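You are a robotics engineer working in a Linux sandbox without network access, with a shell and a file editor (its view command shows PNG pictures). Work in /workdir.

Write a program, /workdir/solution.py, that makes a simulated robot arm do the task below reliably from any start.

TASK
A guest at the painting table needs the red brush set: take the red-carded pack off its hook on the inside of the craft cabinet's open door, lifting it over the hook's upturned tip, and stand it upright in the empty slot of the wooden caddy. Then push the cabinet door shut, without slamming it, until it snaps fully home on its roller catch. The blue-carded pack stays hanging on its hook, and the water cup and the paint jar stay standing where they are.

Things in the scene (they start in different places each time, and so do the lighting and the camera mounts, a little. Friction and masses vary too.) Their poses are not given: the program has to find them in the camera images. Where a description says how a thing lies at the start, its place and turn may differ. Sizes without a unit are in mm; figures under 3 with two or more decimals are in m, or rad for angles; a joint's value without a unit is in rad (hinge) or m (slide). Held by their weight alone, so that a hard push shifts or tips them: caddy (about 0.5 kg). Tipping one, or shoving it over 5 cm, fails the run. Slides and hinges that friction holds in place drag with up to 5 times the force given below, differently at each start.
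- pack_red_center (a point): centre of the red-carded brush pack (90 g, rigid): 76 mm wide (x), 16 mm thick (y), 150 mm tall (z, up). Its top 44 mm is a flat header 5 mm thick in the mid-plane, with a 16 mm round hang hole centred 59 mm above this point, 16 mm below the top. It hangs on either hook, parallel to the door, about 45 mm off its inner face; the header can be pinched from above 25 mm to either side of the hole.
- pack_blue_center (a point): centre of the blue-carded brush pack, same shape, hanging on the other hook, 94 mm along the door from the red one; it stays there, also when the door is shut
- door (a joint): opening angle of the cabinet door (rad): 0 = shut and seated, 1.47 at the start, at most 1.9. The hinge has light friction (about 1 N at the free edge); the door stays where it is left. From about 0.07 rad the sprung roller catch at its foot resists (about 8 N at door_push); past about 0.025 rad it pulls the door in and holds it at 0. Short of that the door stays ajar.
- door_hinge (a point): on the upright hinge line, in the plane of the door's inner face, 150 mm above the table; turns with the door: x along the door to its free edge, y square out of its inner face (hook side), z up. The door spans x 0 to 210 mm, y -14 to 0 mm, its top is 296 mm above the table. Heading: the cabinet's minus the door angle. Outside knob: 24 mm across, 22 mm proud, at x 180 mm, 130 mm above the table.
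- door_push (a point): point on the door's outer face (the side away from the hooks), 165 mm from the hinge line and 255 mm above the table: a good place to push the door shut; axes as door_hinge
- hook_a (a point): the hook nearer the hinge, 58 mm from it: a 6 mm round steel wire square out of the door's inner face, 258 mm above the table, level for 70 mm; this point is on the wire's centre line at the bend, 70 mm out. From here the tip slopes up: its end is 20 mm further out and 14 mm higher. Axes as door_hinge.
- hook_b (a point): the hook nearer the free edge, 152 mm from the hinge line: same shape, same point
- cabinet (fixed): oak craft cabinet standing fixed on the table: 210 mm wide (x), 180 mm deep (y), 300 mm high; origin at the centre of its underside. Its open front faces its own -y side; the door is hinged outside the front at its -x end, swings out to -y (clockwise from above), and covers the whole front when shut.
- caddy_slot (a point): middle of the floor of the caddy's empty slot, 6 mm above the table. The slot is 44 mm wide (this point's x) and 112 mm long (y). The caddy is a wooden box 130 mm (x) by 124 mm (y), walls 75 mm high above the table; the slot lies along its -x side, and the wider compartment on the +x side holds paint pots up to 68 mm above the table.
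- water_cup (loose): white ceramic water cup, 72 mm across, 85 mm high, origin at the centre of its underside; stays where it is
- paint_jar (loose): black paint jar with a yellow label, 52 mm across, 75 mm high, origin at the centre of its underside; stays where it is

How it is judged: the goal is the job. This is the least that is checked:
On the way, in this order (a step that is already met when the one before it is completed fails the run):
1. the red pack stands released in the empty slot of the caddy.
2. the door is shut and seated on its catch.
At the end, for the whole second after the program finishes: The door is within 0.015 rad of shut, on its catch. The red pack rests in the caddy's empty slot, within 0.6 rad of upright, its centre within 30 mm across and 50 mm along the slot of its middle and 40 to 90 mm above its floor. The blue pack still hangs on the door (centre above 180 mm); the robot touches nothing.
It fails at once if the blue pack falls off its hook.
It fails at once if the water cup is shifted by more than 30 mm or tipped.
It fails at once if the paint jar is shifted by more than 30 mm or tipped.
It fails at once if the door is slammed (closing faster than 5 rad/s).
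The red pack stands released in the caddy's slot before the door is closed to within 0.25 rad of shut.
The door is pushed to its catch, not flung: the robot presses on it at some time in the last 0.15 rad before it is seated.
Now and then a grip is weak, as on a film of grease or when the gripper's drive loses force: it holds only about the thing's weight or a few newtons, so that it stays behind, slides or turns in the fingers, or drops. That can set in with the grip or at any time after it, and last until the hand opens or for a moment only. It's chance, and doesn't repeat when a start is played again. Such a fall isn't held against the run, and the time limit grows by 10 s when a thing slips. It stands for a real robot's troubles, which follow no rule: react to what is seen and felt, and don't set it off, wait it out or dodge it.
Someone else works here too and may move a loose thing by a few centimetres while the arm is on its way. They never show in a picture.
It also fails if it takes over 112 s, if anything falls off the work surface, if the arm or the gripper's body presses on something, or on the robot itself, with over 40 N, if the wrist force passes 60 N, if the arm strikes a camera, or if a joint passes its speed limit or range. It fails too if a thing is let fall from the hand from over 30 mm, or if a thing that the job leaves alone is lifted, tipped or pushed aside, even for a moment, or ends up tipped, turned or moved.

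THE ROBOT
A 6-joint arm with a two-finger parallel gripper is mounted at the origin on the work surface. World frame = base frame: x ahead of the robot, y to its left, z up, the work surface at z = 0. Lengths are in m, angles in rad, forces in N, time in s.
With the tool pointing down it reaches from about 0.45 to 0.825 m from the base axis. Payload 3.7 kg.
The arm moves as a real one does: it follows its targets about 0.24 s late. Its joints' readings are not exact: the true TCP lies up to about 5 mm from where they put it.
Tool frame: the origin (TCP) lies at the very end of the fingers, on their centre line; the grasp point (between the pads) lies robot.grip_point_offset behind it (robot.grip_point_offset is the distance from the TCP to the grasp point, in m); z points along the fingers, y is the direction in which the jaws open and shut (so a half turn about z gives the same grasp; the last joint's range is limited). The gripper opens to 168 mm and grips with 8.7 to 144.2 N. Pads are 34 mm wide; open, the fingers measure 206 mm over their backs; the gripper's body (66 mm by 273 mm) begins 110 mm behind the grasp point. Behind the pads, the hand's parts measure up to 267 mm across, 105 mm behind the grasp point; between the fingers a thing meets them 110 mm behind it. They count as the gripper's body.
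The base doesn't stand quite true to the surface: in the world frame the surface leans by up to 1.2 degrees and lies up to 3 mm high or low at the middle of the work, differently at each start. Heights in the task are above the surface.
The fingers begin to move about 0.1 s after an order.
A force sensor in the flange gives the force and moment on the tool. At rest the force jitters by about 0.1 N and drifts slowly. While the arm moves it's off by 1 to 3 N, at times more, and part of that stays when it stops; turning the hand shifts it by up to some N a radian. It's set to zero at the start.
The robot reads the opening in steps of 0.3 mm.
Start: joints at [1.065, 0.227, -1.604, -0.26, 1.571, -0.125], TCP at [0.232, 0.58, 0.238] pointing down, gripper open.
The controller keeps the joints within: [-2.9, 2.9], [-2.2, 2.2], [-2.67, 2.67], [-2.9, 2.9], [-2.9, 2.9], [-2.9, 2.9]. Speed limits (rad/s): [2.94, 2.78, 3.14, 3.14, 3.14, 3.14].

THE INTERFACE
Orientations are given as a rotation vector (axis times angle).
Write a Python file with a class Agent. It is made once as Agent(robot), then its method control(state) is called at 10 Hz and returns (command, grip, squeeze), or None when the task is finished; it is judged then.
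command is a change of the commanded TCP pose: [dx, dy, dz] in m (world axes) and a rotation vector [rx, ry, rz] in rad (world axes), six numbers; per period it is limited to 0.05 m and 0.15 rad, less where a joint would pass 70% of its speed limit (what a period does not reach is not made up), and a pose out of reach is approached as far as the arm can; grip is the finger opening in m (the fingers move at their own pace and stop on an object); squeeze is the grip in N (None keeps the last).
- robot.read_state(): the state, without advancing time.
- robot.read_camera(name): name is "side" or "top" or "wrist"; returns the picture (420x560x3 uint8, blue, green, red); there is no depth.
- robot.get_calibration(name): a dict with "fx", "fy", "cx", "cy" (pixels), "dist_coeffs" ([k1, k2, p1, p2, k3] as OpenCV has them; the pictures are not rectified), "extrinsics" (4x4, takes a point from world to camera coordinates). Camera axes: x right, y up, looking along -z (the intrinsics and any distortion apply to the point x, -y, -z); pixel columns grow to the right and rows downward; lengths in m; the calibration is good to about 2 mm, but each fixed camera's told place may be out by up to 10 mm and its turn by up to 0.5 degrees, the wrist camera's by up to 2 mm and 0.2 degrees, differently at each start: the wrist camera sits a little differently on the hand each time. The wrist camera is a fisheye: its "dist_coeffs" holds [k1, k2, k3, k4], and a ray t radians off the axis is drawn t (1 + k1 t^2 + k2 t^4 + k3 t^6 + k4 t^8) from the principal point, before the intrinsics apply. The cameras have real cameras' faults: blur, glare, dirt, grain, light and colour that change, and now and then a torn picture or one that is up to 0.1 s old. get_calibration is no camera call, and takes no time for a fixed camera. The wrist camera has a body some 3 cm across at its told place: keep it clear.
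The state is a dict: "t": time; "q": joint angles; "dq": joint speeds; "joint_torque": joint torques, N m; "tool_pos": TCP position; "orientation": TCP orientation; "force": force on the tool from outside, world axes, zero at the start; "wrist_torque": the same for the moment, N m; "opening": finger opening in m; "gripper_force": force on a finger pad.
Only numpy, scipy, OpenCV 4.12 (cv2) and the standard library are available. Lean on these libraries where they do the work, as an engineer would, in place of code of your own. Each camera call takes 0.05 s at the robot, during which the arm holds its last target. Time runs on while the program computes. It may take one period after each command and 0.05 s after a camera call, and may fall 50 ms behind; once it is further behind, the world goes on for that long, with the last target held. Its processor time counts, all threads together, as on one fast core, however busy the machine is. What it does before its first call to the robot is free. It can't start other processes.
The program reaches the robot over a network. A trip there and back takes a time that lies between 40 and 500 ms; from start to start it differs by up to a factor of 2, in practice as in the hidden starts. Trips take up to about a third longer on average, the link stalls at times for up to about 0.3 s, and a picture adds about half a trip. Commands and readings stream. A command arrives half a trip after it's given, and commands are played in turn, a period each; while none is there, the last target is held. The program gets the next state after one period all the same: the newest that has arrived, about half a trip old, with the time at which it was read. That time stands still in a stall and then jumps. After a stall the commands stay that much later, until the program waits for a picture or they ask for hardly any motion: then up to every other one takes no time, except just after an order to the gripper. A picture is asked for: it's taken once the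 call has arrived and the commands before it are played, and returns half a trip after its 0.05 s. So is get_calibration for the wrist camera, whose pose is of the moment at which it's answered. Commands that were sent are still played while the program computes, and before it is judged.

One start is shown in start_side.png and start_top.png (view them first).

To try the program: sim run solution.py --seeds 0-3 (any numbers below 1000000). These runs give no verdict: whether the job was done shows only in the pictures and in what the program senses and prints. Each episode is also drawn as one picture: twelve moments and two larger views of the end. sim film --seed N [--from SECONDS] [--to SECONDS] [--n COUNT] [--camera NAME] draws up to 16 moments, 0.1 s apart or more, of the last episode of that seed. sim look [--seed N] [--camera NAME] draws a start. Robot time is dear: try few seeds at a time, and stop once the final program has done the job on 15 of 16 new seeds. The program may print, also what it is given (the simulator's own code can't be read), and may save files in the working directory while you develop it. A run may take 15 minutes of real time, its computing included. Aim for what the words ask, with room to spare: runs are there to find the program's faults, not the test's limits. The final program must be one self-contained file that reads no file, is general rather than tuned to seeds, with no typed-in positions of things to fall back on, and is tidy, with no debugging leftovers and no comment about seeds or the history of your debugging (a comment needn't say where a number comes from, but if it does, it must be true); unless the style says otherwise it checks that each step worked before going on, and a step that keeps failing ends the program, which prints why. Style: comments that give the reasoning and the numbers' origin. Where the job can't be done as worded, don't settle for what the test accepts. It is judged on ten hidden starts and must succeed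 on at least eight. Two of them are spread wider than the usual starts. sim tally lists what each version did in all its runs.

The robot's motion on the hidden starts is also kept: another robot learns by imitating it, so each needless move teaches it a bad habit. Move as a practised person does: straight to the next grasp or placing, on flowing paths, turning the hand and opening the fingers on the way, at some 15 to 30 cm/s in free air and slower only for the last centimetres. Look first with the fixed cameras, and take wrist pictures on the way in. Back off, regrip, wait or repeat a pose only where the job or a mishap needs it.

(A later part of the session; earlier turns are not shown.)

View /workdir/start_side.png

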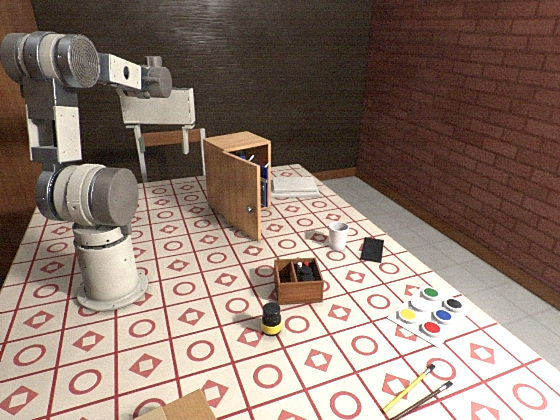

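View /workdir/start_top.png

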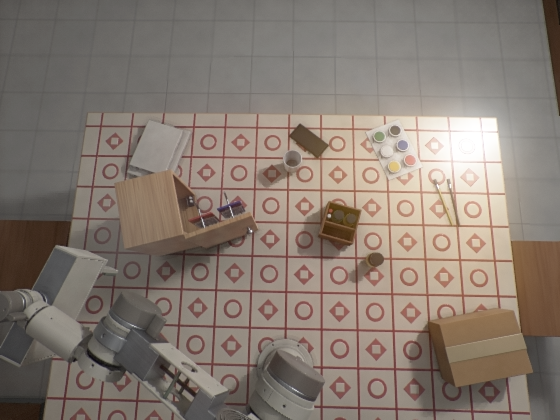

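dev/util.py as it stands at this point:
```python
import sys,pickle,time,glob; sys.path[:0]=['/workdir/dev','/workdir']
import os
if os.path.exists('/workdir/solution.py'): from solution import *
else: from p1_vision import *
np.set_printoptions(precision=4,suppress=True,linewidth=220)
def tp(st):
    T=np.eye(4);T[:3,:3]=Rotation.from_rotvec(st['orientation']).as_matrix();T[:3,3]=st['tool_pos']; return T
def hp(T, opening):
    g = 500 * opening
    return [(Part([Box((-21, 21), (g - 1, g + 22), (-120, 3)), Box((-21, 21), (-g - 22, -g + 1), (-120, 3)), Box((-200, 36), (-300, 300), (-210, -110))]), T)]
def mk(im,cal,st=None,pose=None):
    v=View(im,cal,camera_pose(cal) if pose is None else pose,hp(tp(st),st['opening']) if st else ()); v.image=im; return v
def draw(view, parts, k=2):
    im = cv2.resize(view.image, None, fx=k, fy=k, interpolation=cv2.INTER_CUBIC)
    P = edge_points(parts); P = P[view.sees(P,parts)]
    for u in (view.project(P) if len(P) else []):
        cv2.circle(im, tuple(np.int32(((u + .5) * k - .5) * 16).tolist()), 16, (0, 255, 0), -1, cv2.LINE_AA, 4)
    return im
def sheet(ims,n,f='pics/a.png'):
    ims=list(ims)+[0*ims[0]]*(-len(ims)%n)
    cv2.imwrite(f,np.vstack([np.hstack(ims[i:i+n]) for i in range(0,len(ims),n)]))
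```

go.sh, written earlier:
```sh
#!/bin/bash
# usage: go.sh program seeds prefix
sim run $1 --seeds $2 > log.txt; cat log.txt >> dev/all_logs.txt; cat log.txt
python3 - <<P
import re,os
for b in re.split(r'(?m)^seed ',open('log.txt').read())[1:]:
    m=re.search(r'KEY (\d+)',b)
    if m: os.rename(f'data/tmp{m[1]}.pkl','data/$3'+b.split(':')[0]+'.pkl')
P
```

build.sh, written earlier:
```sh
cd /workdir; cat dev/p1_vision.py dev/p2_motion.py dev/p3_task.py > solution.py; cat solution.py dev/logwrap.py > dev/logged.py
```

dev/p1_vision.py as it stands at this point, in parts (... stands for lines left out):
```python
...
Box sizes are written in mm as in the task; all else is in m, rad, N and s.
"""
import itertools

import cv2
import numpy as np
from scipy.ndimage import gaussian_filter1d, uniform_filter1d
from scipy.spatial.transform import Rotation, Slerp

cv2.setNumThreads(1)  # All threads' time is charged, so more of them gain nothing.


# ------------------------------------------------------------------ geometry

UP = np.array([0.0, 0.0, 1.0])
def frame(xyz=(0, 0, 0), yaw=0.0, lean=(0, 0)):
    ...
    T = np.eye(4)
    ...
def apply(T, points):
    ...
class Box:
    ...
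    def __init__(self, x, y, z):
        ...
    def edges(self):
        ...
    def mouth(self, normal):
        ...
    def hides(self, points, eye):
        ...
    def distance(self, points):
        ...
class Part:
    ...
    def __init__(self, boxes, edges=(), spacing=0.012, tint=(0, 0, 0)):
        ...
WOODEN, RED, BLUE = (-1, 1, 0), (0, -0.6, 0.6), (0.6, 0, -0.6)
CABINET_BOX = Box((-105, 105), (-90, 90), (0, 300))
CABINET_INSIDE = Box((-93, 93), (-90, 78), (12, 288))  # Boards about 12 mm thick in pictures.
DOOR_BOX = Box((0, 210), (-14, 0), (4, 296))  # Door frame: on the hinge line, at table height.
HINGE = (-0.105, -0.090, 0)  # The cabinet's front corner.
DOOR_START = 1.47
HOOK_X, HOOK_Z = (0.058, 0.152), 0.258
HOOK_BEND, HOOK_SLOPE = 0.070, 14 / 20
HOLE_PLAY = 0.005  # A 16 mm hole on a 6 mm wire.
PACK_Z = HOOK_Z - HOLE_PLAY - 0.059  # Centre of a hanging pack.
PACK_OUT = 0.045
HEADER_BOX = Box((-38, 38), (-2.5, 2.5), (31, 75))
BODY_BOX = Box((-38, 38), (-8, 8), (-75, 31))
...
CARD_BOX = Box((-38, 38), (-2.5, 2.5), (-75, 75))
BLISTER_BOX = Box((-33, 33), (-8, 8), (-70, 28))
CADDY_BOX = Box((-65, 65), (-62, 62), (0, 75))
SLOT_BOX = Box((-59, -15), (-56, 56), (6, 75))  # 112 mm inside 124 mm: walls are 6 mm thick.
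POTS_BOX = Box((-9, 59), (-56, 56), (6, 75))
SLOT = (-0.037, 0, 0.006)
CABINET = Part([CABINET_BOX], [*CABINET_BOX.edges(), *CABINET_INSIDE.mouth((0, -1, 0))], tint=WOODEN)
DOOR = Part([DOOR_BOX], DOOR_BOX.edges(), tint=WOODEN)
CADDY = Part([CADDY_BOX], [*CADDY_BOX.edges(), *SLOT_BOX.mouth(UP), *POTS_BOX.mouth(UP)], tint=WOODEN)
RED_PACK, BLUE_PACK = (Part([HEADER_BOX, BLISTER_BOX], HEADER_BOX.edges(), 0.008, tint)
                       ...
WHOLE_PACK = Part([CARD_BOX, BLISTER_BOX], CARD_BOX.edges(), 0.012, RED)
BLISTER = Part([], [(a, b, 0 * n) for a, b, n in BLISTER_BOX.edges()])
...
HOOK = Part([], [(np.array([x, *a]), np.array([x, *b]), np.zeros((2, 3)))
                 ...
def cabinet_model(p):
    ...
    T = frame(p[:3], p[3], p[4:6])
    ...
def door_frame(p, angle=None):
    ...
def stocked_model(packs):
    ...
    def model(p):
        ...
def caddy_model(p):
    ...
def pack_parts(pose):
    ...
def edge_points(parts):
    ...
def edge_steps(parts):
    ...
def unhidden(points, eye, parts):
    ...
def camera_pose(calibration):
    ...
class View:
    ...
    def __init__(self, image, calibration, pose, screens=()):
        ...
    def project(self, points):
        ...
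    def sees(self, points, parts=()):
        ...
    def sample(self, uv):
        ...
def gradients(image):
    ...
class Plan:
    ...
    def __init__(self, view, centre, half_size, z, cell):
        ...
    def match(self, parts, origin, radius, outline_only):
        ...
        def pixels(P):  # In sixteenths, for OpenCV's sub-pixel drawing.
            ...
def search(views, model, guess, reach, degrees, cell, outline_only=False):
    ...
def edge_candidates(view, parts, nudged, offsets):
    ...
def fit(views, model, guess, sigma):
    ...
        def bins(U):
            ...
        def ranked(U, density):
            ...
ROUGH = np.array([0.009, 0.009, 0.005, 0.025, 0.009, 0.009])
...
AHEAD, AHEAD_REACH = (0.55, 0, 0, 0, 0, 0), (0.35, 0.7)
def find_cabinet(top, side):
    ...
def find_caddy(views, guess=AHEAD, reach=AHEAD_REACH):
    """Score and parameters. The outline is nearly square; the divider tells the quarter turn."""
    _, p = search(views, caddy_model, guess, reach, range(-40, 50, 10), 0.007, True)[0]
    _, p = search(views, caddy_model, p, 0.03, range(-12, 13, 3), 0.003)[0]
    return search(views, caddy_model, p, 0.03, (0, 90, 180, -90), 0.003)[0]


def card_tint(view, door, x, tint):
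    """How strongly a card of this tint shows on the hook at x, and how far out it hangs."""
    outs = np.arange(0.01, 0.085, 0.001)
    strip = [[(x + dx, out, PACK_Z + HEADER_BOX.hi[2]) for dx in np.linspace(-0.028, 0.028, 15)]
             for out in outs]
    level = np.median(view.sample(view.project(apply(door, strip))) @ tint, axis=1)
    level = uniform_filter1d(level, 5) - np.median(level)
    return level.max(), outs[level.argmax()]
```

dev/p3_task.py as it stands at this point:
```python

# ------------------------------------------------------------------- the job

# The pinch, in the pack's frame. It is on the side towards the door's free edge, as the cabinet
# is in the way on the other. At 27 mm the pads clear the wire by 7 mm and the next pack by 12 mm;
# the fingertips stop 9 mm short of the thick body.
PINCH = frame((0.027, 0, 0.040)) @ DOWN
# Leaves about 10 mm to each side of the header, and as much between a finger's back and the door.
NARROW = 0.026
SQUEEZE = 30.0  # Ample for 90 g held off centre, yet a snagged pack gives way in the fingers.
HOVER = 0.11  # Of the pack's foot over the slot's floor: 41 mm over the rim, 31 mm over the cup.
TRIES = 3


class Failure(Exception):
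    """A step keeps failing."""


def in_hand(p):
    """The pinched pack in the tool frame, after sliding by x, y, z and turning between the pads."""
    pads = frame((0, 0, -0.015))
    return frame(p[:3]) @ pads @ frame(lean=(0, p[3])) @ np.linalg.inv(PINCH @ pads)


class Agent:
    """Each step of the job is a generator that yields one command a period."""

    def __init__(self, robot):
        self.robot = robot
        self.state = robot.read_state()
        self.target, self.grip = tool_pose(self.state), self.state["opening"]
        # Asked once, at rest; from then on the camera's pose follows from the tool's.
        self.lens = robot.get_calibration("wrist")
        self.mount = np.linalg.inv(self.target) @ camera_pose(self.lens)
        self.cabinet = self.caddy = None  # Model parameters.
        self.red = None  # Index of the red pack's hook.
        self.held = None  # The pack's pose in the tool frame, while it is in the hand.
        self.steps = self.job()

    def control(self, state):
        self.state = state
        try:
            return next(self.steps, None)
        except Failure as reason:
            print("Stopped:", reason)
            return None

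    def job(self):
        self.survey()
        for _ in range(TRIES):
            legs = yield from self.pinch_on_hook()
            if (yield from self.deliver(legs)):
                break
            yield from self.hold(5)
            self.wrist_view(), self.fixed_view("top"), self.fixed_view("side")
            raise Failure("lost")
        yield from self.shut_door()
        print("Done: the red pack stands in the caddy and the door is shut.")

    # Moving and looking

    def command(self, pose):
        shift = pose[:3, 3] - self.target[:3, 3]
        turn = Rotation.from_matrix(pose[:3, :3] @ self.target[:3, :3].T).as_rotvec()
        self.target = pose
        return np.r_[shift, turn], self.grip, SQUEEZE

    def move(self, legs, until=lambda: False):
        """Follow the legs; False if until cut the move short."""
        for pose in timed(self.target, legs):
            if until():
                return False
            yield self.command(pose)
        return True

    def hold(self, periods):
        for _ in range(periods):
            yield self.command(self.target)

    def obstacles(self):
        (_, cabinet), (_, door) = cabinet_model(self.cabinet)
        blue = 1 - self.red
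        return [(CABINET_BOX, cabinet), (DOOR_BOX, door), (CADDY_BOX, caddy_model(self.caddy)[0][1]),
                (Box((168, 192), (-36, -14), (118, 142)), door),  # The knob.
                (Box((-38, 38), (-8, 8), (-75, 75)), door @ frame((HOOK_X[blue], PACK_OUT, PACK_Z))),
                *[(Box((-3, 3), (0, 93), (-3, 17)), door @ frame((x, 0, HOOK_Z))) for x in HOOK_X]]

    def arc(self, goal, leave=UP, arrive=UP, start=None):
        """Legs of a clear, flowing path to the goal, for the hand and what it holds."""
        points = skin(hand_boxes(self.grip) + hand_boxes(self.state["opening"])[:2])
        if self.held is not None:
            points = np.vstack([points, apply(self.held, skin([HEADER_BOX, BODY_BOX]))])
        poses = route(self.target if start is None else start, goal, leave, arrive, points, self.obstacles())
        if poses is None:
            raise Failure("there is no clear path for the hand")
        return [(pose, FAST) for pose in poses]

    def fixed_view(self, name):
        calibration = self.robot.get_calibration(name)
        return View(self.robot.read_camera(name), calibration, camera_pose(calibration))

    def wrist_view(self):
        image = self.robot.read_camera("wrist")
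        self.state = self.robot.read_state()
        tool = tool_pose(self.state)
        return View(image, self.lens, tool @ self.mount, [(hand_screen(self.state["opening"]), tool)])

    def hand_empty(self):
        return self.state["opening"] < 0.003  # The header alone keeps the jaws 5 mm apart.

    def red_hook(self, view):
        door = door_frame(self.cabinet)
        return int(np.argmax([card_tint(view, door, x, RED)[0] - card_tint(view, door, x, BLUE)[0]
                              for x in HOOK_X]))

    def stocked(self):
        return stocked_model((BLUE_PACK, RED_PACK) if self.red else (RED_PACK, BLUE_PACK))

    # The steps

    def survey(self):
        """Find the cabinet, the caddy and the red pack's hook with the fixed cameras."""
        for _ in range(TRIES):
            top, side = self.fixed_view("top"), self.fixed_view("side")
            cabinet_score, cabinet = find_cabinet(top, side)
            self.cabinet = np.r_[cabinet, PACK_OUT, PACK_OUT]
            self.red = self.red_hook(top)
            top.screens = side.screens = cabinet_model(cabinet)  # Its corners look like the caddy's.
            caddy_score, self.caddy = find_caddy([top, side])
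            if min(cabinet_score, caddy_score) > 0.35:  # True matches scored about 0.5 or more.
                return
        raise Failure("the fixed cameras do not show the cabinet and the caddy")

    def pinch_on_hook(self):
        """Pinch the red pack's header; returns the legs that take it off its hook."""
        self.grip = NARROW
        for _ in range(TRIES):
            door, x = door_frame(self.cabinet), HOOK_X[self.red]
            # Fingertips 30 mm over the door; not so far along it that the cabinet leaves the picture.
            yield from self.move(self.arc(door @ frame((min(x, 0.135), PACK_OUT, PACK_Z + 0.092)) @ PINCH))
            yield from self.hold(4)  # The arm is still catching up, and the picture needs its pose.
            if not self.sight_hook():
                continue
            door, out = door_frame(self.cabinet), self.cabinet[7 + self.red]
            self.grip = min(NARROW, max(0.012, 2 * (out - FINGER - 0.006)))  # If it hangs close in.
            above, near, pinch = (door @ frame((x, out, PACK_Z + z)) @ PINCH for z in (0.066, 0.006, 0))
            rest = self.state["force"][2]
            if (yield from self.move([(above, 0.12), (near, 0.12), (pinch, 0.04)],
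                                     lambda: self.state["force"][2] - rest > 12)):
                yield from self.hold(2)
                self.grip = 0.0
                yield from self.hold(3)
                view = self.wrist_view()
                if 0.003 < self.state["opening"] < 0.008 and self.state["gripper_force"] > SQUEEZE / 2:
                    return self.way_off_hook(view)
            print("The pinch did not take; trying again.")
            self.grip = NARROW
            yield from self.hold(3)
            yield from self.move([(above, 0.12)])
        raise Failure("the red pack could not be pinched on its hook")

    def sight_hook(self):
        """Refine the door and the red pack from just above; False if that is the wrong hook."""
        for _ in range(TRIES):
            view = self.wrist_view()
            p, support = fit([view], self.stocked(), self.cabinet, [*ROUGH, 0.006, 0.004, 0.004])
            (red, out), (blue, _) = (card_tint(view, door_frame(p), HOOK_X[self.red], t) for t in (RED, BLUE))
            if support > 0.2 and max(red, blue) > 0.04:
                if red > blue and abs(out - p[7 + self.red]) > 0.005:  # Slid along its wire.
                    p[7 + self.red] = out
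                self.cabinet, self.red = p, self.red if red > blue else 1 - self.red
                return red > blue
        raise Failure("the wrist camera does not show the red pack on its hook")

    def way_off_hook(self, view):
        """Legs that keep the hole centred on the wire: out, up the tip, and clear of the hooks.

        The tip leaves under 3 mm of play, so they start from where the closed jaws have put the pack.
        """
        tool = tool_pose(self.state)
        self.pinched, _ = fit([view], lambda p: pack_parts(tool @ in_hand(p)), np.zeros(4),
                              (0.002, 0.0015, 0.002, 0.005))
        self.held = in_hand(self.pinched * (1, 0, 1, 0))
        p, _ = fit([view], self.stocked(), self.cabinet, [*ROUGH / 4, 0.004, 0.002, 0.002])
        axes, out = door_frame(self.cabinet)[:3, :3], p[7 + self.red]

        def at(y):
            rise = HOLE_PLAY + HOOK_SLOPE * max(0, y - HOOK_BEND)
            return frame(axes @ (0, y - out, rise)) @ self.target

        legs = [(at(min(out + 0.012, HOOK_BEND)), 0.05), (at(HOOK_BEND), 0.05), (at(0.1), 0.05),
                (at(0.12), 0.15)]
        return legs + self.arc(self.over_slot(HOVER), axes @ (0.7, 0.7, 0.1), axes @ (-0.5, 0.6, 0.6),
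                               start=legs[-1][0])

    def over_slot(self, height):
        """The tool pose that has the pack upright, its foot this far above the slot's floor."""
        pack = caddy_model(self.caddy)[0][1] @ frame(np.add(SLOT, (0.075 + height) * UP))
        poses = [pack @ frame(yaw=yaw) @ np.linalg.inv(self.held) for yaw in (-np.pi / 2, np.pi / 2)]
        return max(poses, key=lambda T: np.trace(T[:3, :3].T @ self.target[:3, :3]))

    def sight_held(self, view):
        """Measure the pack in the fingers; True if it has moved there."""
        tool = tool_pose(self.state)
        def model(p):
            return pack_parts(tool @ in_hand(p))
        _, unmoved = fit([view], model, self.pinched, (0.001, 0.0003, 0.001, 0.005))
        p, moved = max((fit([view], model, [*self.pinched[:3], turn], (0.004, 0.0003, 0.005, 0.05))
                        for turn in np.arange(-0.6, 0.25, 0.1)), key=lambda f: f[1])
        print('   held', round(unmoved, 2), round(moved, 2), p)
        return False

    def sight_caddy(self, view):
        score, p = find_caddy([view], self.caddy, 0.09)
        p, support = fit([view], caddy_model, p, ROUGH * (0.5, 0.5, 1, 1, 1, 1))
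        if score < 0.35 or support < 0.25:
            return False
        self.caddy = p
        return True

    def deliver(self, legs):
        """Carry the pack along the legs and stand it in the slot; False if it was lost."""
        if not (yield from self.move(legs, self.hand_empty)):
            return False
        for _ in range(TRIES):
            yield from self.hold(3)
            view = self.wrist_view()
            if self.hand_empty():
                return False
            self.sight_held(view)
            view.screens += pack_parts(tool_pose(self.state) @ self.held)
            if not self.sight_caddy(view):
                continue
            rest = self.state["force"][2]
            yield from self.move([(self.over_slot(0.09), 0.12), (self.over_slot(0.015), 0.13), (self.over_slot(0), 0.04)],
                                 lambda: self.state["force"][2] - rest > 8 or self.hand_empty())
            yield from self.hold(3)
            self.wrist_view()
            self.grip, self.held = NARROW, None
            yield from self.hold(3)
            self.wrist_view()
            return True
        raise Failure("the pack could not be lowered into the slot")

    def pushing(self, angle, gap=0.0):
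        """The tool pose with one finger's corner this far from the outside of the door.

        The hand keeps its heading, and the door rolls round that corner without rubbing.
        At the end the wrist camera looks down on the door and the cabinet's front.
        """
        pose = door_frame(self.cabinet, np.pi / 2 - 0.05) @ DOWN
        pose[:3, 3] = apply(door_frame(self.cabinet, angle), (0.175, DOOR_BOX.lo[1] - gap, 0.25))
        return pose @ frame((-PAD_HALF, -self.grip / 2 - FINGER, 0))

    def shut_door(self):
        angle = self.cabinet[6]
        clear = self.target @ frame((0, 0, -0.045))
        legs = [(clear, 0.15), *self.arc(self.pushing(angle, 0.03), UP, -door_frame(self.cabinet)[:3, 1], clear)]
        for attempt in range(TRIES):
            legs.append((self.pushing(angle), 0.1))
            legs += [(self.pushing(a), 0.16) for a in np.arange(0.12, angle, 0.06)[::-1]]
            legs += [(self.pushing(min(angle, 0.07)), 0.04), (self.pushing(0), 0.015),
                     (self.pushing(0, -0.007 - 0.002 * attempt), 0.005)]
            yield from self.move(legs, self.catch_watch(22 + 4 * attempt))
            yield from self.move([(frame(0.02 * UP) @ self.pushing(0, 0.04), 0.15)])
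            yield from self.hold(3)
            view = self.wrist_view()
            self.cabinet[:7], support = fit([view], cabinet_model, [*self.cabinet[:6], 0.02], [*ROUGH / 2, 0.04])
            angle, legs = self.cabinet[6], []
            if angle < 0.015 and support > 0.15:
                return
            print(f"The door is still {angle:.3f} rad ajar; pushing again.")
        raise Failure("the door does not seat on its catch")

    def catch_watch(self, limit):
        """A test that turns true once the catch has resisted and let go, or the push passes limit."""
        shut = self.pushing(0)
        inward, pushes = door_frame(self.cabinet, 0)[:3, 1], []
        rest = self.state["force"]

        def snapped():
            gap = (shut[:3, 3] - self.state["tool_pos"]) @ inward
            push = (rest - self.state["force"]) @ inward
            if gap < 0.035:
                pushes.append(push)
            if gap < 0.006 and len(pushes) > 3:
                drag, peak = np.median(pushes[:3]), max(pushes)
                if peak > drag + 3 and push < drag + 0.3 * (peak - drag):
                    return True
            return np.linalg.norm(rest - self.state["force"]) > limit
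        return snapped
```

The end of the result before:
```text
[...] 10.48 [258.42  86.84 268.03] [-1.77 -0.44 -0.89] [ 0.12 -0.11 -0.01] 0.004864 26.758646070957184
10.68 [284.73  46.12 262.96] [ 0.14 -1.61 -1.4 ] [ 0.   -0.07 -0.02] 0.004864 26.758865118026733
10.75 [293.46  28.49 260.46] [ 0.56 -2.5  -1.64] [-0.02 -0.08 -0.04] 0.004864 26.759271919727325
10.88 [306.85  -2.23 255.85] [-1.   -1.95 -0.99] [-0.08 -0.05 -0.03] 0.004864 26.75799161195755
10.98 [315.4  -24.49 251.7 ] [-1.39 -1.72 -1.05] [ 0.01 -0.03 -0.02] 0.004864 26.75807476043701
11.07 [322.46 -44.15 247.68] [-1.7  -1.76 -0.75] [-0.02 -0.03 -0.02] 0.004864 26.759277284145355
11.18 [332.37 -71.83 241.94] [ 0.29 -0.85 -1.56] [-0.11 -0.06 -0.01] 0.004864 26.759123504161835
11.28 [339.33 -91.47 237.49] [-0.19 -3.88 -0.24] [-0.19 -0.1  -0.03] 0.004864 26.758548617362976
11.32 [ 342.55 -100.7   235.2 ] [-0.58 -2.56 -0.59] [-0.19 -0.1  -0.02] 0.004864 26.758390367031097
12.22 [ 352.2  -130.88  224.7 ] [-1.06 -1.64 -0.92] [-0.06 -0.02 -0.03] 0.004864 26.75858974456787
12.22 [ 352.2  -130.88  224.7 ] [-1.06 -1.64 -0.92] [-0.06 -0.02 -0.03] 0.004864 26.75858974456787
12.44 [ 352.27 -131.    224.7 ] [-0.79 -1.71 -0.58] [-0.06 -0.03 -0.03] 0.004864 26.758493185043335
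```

```bash
cd /workdir; cat > dev/t8.py <<'E'
from util import *
rows=[[],[],[]]
for s in (0,1,3,4,5,6,7,8):
    d=pickle.load(open(f'data/a{s}.pkl','rb')); print(s,[round(p[2]['gripper_force'],1) for p in d['pics']])
    for r,i in zip(rows,(3,4,5 if s>1 else 7)):
        im=d['pics'][i][1][125:275,270:330]; r.append(cv2.resize(np.uint8(255*(im/255)**.7),None,fx=4,fy=4,interpolation=cv2.INTER_CUBIC))
sheet(sum(rows,[]),8)
E
python3 dev/t8.py
```

View /workdir/pics/a.png

View /workdir/pics/part_1_6.png

```text
0 [0.0, 0.0, 0.0, 30.0, 30.0, 30.0, 30.0, 30.0, 0.0, 0.0, 4.3, 0.0, 0.0, 0.0]
1 [0.0, 0.0, 0.0, 30.0, 30.0, 30.0, 30.0, 30.0, 0.0, 0.0, 3.5, 0.0, 0.0, 0.0]
3 [0.0, 0.0, 0.0, 30.0, 30.0, 30.0, 0.0, 0.0]
4 [0.0, 0.0, 0.0, 30.0, 30.0, 30.0, 0.0, 0.0, 0.0]
5 [0.0, 0.0, 0.0, 30.0, 30.0, 30.0, 0.0, 0.0]
6 [0.0, 0.0, 0.0, 30.0, 26.8, 30.2, 0.0, 0.0]
7 [0.0, 0.0, 0.0, 30.0, 30.0, 30.0, 0.0, 0.0]
8 [0.0, 0.0, 0.0, 30.0, 30.0, 30.0, 0.0, 0.0]
```

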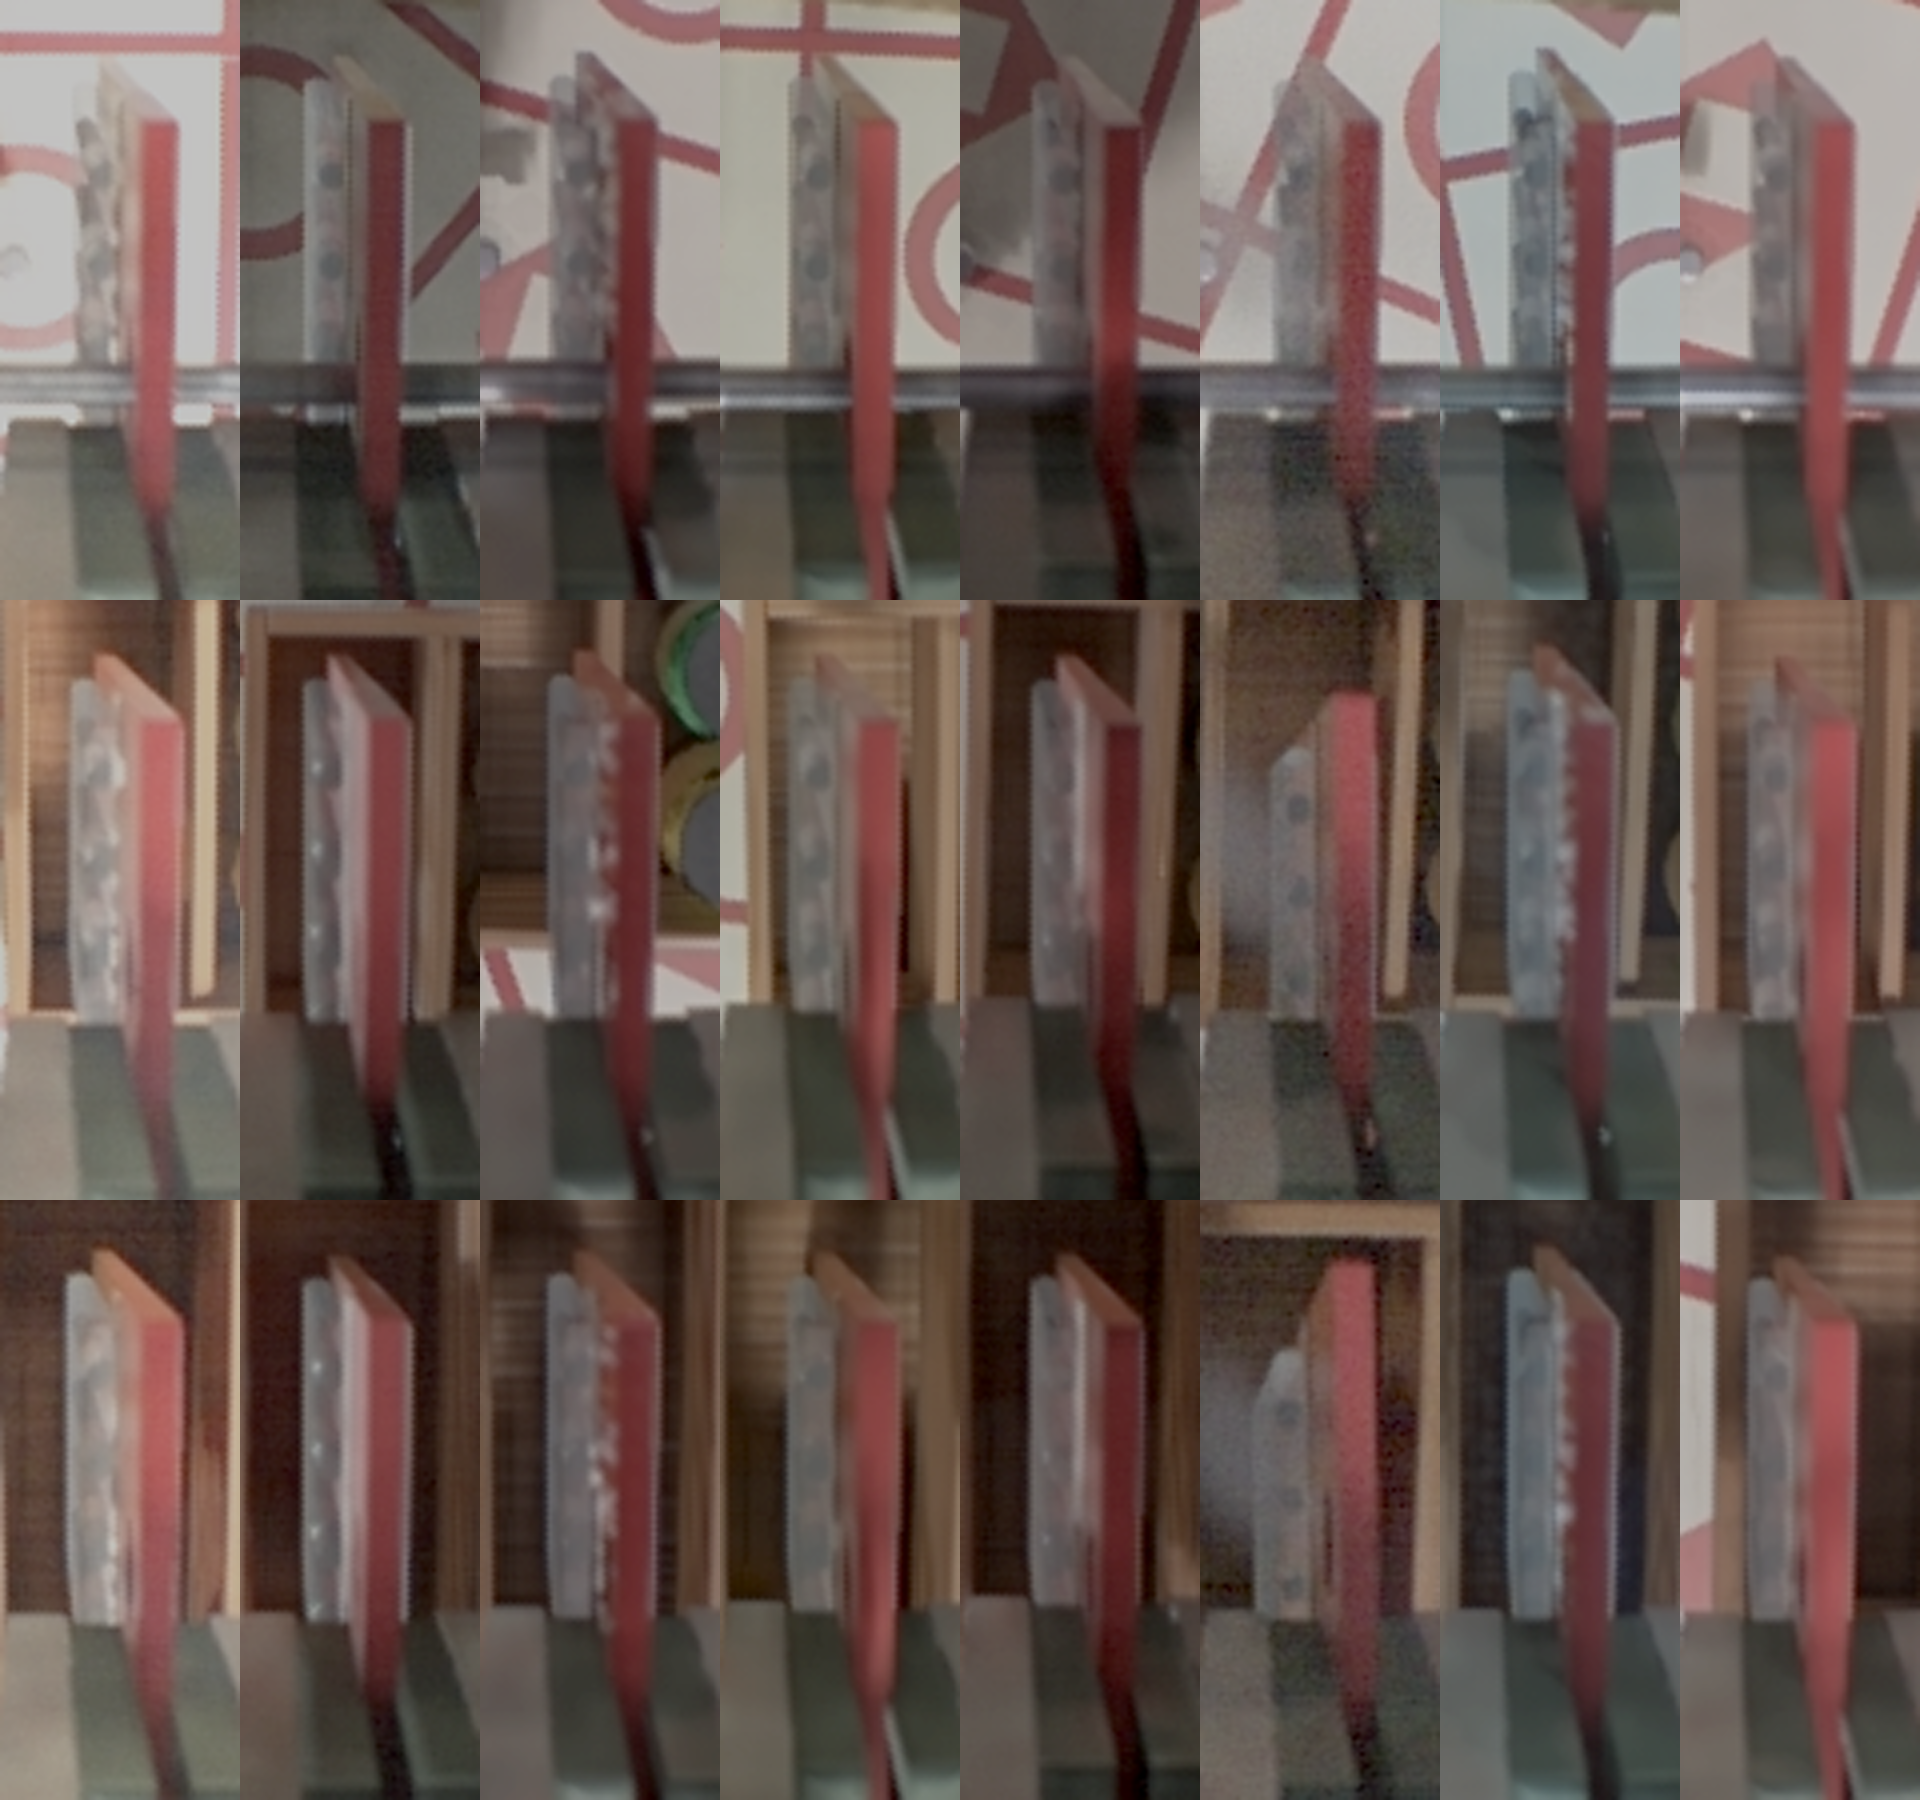

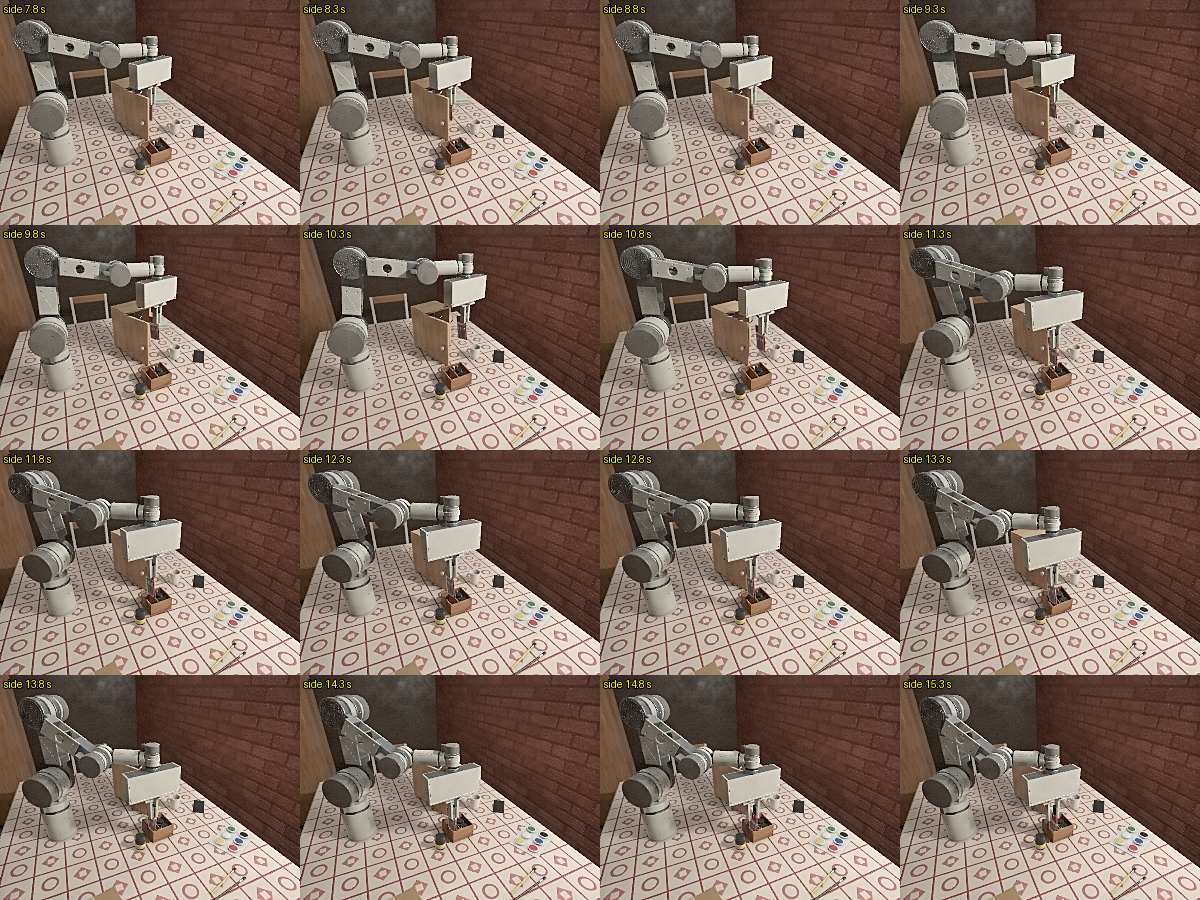

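```bash
cd /workdir; cat > dev/t9.py <<'E'
from util import *
from scipy.optimize import least_squares
def strip_end(view, tool, y, z, tint, drop):
    xs=np.arange(.024,.095,.0005)
    level=(view.sample(view.project(apply(tool,[[(x,y+dy,z) for dy in(-.001,0,.001)] for x in xs])))@tint).mean(1)
    own=np.median(level[:30]); d=drop(own)
    k=np.argmax(np.cumsum(np.clip(level-own+d,-d/2,d/2)))
    return xs[k], level[max(0,k-10):k+1].mean()-level[k:k+11].mean(),own
for s in (0,1,3,4,5,6,7,8,9):
    d=pickle.load(open(f'data/a{s}.pkl','rb'))
    g=np.array([l[0]['gripper_force'] for l in d['log'] if l[2]==0 and .003<l[0]['opening']<.006]); print(s,'gf',np.percentile(g,[0,2,10,50,90,100]))
    dy=([f[2][0][1] for f in d['fits'] if f[0]=='<lambda>']+[-.001*s])[0]
    for i in (4,5 if s>1 else 7):
        if i>=len(d['pics']): continue
        n,im,st=d['pics'][i]; T=tp(st); v=mk(im,d['cal']['wrist'],st,T@d['mount']); eye=d['mount'][:3,3]
        a=strip_end(v,T,dy,-.035,(1,-2,1),lambda o:.4*o); b=strip_end(v,T,dy-.006,.012,(1,0,-1),lambda o:.16)
        def res(p):
            P=apply(in_hand([p[0],0,0,p[1]]),[(-.038,0,.075),(-.033,0,.028),(-.033,0,-.06)]); sl=(P[:,0]-eye[0])/(P[:,2]-eye[2])
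            return [(eye[0]+sl[0]*(-.035-eye[2])-a[0])/.001,(eye[0]+sl[1:].max()*(.012-eye[2])-b[0])/.001,p[1]/.5]
        print('  ',np.array(a),np.array(b),least_squares(res,[0,0]).x)
E
export OPENBLAS_NUM_THREADS=1; python3 dev/t9.py
```

```text
0 gf [ 0.      4.1996 29.9971 29.998  29.9985 29.9993]
   [0.0655 0.4535 0.634 ] [ 0.064   0.2475 -0.0972] [-0.0003 -0.0303]
   [0.0655 0.4005 0.7046] [ 0.064   0.2441 -0.1311] [-0.0003 -0.0303]
1 gf [29.9751 29.9757 29.9762 29.977  29.9774 29.978 ]
   [0.0655 0.3876 0.8049] [ 0.0945  0.0277 -0.117 ] [0.0096 0.2638]
   [0.0665 0.2501 0.7768] [ 0.0665  0.377  -0.0946] [ 0.0012 -0.0124]
3 gf [29.9966 29.9968 29.9973 29.9987 29.9993 29.9994]
   [0.0655 0.4791 0.8765] [ 0.065   0.2905 -0.0721] [-0.     -0.0202]
   [0.0655 0.4514 0.9065] [ 0.065   0.3159 -0.0569] [-0.     -0.0202]
4 gf [29.9946 29.9949 29.9954 29.9958 29.9962 29.9967]
   [0.065  0.5811 0.7639] [ 0.065   0.233  -0.0914] [-0.0004 -0.0165]
   [0.065  0.5542 0.7772] [ 0.0645  0.2987 -0.0918] [-0.0006 -0.0216]
5 gf [29.9992 29.9992 29.9994 29.9999 30.0003 30.0005]
   [0.0645 0.5301 0.923 ] [ 0.066   0.2576 -0.1416] [-0.0006 -0.0028]
   [0.0645 0.4345 0.9515] [ 0.065   0.2894 -0.1374] [-0.0008 -0.0129]
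6 gf [26.7576 26.758  26.7581 26.7586 26.7593 30.0004]
   [0.0695 0.495  0.6995] [ 0.056   0.3021 -0.0989] [ 0.0009 -0.1898]
   [0.0745 0.5305 0.6408] [ 0.0555  0.2387 -0.1288] [ 0.0053 -0.3306]
7 gf [29.9936 29.9942 29.9942 29.9948 29.9951 29.9958]
   [0.0645 0.4252 0.7096] [0.066  0.292  0.1096] [-0.0006 -0.0028]
   [0.065  0.3915 0.7544] [0.067  0.3149 0.1104] [0.0001 0.0036]
8 gf [29.9977 29.9977 29.9985 29.9989 29.9995 30.0005]
   [0.0655 0.5224 0.8114] [ 0.0645  0.2093 -0.0675] [-0.0002 -0.0253]
   [0.066  0.5162 0.8014] [ 0.0655  0.2849 -0.0643] [ 0.0005 -0.0188]
9 gf [29.9887 29.9888 29.9892 29.9899 29.9905 29.9907]
   [0.0645 0.372  0.674 ] [ 0.0635  0.2001 -0.0894] [-0.0012 -0.028 ]
```

```bash
cd /workdir; python3 - <<'E'
import re
s=open('dev/p1_vision.py').read()
s=s[:s.index('def card_tint')]+'''def card_ridge(view, pack, tint):
    """Look for an upright card's top edge within 45 mm of this pose, along its y.

    Returns by how much its tint stands out from both sides, and its offset.
    """
    offsets = np.arange(-0.055, 0.0555, 0.001)
    strip = [[(x, y, HEADER_BOX.hi[2]) for x in np.linspace(-0.028, 0.028, 15)] for y in offsets]
    level = uniform_filter1d(np.median(view.sample(view.project(apply(pack, strip))) @ tint, axis=1), 5)
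    ridge = level[10:-10] - np.maximum(level[:-20], level[20:])
    return ridge.max(), offsets[10 + ridge.argmax()]


def tint_end(view, tool, y, z, tint, drop):
    """The x at which a held pack's tint falls by drop, along a line in the tool frame; or None."""
    xs = np.arange(0.024, 0.095, 0.0005)  # From just beyond the pads.
    strip = [[(x, y + dy, z) for dy in (-0.001, 0, 0.001)] for x in xs]
    level = (view.sample(view.project(apply(tool, strip))) @ tint).mean(1)
    end = np.clip(level - np.median(level[:30]) + drop, -drop / 2, drop / 2).cumsum().argmax()
    step = level[max(0, end - 10):end + 1].mean() - level[end:end + 11].mean()
    return xs[end] if step > 0.8 * drop else None

'''
s=s.replace('from scipy.spatial','from scipy.optimize import least_squares\nfrom scipy.spatial')
open('dev/p1_vision.py','w').write(s)
s=open('dev/p3_task.py').read()
a=s.index('    def over_slot'); b=s.index('    def pushing')
s=s[:a]+'''    def over_slot(self, height, hand=None):
        """The tool pose that has the pack centred in the slot, its lowest corner this far up.

        The hand is turned to bring the pack upright, unless its pose is given to be kept.
        """
        slot = caddy_model(self.caddy)[0][1] @ frame(SLOT)
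        if hand is None:
            hand = max((slot @ frame(yaw=yaw) @ np.linalg.inv(self.held) for yaw in (-np.pi / 2, np.pi / 2)),
                       key=lambda T: np.trace(T[:3, :3].T @ self.target[:3, :3]))
        pack = np.linalg.inv(slot) @ hand @ self.held
        # Of a leaning pack it is the part below the rim that must be centred.
        x, y, _ = apply(pack, (0, 0, BODY_BOX.lo[2] + max(0, SLOT_DEPTH - height) / 2))
        return frame(slot[:3, :3] @ (-x, -y, height - apply(pack, BODY_BOX.corners)[:, 2].min())) @ hand

    def sight_pinched(self, view):
        """Measure the pinched pack; True if it has slid or turned between the pads.

        The camera sees it edge on, but the far ends of the red top edge and of the grey
        blister lie 47 mm apart in height, and so give its slide and its turn.
        """
        tool, eye = tool_pose(self.state), self.mount[:3, 3]
        depths = np.array([-0.035, 0.012])
        ends = [tint_end(view, tool, self.aside, depths[0], (1, -2, 1), 0.3),
                tint_end(view, tool, self.aside - 0.006, depths[1], (1, 0, -1), 0.12)]
        if None in ends:
            return False

        def misses(p):
            rays = apply(in_hand(*p), [(-0.038, 0, 0.075), (-0.033, 0, 0.028), (-0.033, 0, -0.06)]) - eye
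            top, *blister = rays[:, 0] / rays[:, 2]
            return eye[0] + (depths - eye[2]) * (top, max(blister)) - ends

        held = in_hand(*least_squares(misses, (0.0, 0.0), x_scale=(0.01, 0.2), gtol=None).x)
        foot = (0, 0, BODY_BOX.lo[2])
        moved = np.linalg.norm(apply(held, foot) - apply(self.held, foot)) > 0.008  # Twice the scatter.
        if moved:
            self.held = held
        return moved

    def sight_caddy(self, view):
        """Find the caddy afresh, as someone may have moved it; False if the picture is no good."""
        _, p = search([view], caddy_model, self.caddy, 0.08, range(-24, 25, 4), 0.003)[0]
        (best, turned), *_ = ranking = search([view], caddy_model, p, 0.02, (0, 90, 180, -90), 0.003)
        print('   quarters', [(round(s, 3), round(q[3], 2)) for s, q in ranking])
        p, support = fit([view], caddy_model, p, ROUGH * (0.5, 0.5, 1, 1, 1, 1))
        if support > 0.25:
            self.caddy = p
        return support > 0.25

    def deliver(self, legs):
        """Carry the pack along the legs and stand it in the slot; False if it was lost."""
        if not (yield from self.move(legs, self.hand_empty)):
            return False
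        hand, slipped = None, False
        for attempt in range(2 * TRIES):
            yield from self.hold(3)
            view = self.wrist_view()
            if self.hand_empty():
                return False
            if attempt == 0:
                rest = self.state["force"][2]
            if self.sight_pinched(view):
                print("The pack has shifted in the fingers.", self.held[:3,3], self.held[0,2])
                # Right it once; if it swings back it hangs loose, and goes in as it hangs.
                hand, slipped = self.target if slipped else None, True
            view.screens += pack_parts(tool_pose(self.state) @ self.held)
            if not self.sight_caddy(view):
                continue
            to_caddy = np.linalg.inv(caddy_model(self.caddy)[0][1])
            foot = apply(to_caddy @ tool_pose(self.state) @ self.held, BODY_BOX.corners[::2])
            height = foot[:, 2].min() - SLOT[2]
            within = ((foot > SLOT_BOX.lo) & (foot < SLOT_BOX.hi))[:, :2].all()
            print('   foot', (foot.mean(0) - SLOT), within, self.state["force"][2] - rest)
            if within and height < SLOT_DEPTH + 0.002 and self.state["force"][2] - rest < TOUCH:
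                break
            # Orders act too late for the force sensor to stop a descent onto the rim of a caddy
            # that has just been moved. So dip the foot only 4 mm in, which the arm's give
            # (about 6 N/mm) can take, and look again; once it is in, the rim can't get under it.
            clear = SLOT_DEPTH + 0.012
            legs = [(frame((clear + 0.008 - height) * UP) @ self.target, 0.08)] if height < clear else []
            yield from self.move([*legs, (self.over_slot(clear, hand), 0.1),
                                  (self.over_slot(SLOT_DEPTH - 0.004, hand), 0.06)])
        else:
            raise Failure("the pack could not be lined up with the slot")
        # A pack that slipped may hang lower than it looks, so feel for the floor from higher up.
        slow_from, speed = (0.02, 0.01) if slipped or self.grip_weak() else (0.008, 0.03)
        yield from self.move([(self.over_slot(SLOT_DEPTH - 0.02, hand), 0.1), (self.over_slot(slow_from, hand), 0.13),
                              (self.over_slot(0.001, hand), speed)],
                             lambda: self.state["force"][2] - rest > TOUCH)
        yield from self.hold(1)
        self.grip, self.held = NARROW, None
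        yield from self.hold(3)
        return self.stands_in_slot(self.wrist_view())

    def grip_weak(self):
        return self.state["gripper_force"] < 0.95 * SQUEEZE

    def stands_in_slot(self, view):
        pack = caddy_model(self.caddy)[0][1] @ frame(np.add(SLOT, 0.075 * UP), np.pi / 2)
        print('   stands', card_ridge(view, pack, RED))
        return card_ridge(view, pack, RED)[0] > 0.06

'''+s[b:]
s=s.replace('''def in_hand(p):
    """The pinched pack in the tool frame, after sliding by x, y, z and turning between the pads."""''','''def in_hand(slide=0.0, turn=0.0):
    """The pinched pack in the tool frame, after sliding along x and turning between the pads."""''').replace("frame(p[:3]) @ pads @ frame(lean=(0, p[3]))","pads @ frame((slide, 0, 0), lean=(0, turn))")
s=s.replace('''        self.pinched, _ = fit([view], lambda p: pack_parts(tool @ in_hand(p)), np.zeros(4),
                              (0.002, 0.0015, 0.002, 0.005))
        self.held = in_hand(self.pinched * (1, 0, 1, 0))
''','''        (slide, self.aside), _ = fit([view], lambda p: pack_parts(tool @ frame((*p, 0)) @ in_hand()),
                                     (0, 0), (0.002, 0.0015))
        self.held = in_hand(slide)
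''')
s=s.replace('TRIES = 3\n','SLOT_DEPTH = 0.069\nTOUCH = 5.0  # More than the force sensor is off by in motion.\nTRIES = 3\n')
s=s.replace('''        door = door_frame(self.cabinet)
        return int(np.argmax([card_tint(view, door, x, RED)[0] - card_tint(view, door, x, BLUE)[0]
                              for x in HOOK_X]))''','''        packs = [door_frame(self.cabinet) @ frame((x, PACK_OUT, PACK_Z)) for x in HOOK_X]
        return int(np.argmax([card_ridge(view, T, RED)[0] - card_ridge(view, T, BLUE)[0] for T in packs]))''')
s=s.replace('''            (red, out), (blue, _) = (card_tint(view, door_frame(p), HOOK_X[self.red], t) for t in (RED, BLUE))
''','''            pack = door_frame(p) @ frame((HOOK_X[self.red], p[7 + self.red], PACK_Z))
            (red, offset), (blue, _) = card_ridge(view, pack, RED), card_ridge(view, pack, BLUE)
''').replace('''abs(out - p[7 + self.red]) > 0.005:  # Slid along its wire.
                    p[7 + self.red] = out''','''abs(offset) > 0.005:  # Slid along its wire.
                    p[7 + self.red] += offset''')
s=s.replace('angle < 0.015 and','angle < 0.025 and').replace('22 + 4 * attempt','20 + 3 * attempt')
s=s.replace('''            yield from self.hold(5)
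            self.wrist_view(), self''','''            self.held=None; self.grip=.1
            T=self.target.copy(); T[:3,3]=(*self.state['tool_pos'][:2],.34)
            yield from self.move(self.arc(T))
            yield from self.hold(5)
            self.wrist_view(), self''')
open('dev/p3_task.py','w').write(s)
E
cat > dev/drop.py <<'E'

_L=Agent
class Agent(_L):
    """Test only: lets go of the pack part-way through the first carry."""
    _n=0
    def tamper(s,o):
        if s.held is not None and s._n==0:
            if not hasattr(s,'_p0'): s._p0=s.target[:3,3].copy(); s._d=DROP_AT
            if np.linalg.norm(s.target[:3,3]-s._p0)>s._d: s._n=1
        if 0<s._n<5: s._n+=1; return o[0],0.008,o[2]
        return o
E
sh dev/build.sh; (cat dev/logged.py dev/drop.py; echo DROP_AT=0.11) > dev/dropped.py; dev/go.sh dev/dropped.py 3-4 d
```

```text
seed 3: ran (17.0 s, 0.64 s of it while the program computed)
  peaks (forces smoothed over 0.04 s; joint_speed as a share of its limit): {'wrist_N': 6.66, 'joint_speed': 0.25}; upsets: ['caddy was moved 25 mm at 11.2 s']
  printed:
       fit 1 cabinet_model [ 0.5714  0.2227 -0.0002  0.1857  0.0013 -0.0025  1.4759] 0.51
    KEY 1008620745
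       fit 2 model [ 0.5794  0.2297  0.0037  0.181   0.0032 -0.0247  1.4727  0.0437  0.0457] 0.39
       fit 3 <lambda> [ 0.0004 -0.0002] 0.34
       fit 3 model [ 0.5795  0.2314  0.0044  0.1793  0.0048 -0.0231  1.4751  0.0435  0.0457] 0.38
    Stopped: lost
seed 4: ran (15.28 s, 0.58 s of it while the program computed)
  peaks (forces smoothed over 0.04 s; joint_speed as a share of its limit): {'wrist_N': 7.11, 'joint_speed': 0.23}
  printed:
       fit 1 cabinet_model [ 0.5844  0.2339 -0.0016 -0.0728  0.0004  0.002   1.4633] 0.46
    KEY 3775741045
       fit 2 model [ 0.5916  0.2338  0.0024 -0.0738 -0.0048  0.0032  1.4683  0.0461  0.0471] 0.45
       fit 3 <lambda> [-0.0006 -0.0004] 0.34
       fit 3 model [ 0.5909  0.234   0.0037 -0.0758 -0.006   0.0061  1.4694  0.0463  0.0471] 0.48
    Stopped: lost
seed 3 drawn, picture: /workdir/pics/film_38_3.png
seed 4 drawn, picture: /workdir/pics/film_38_4.png
2 run
```

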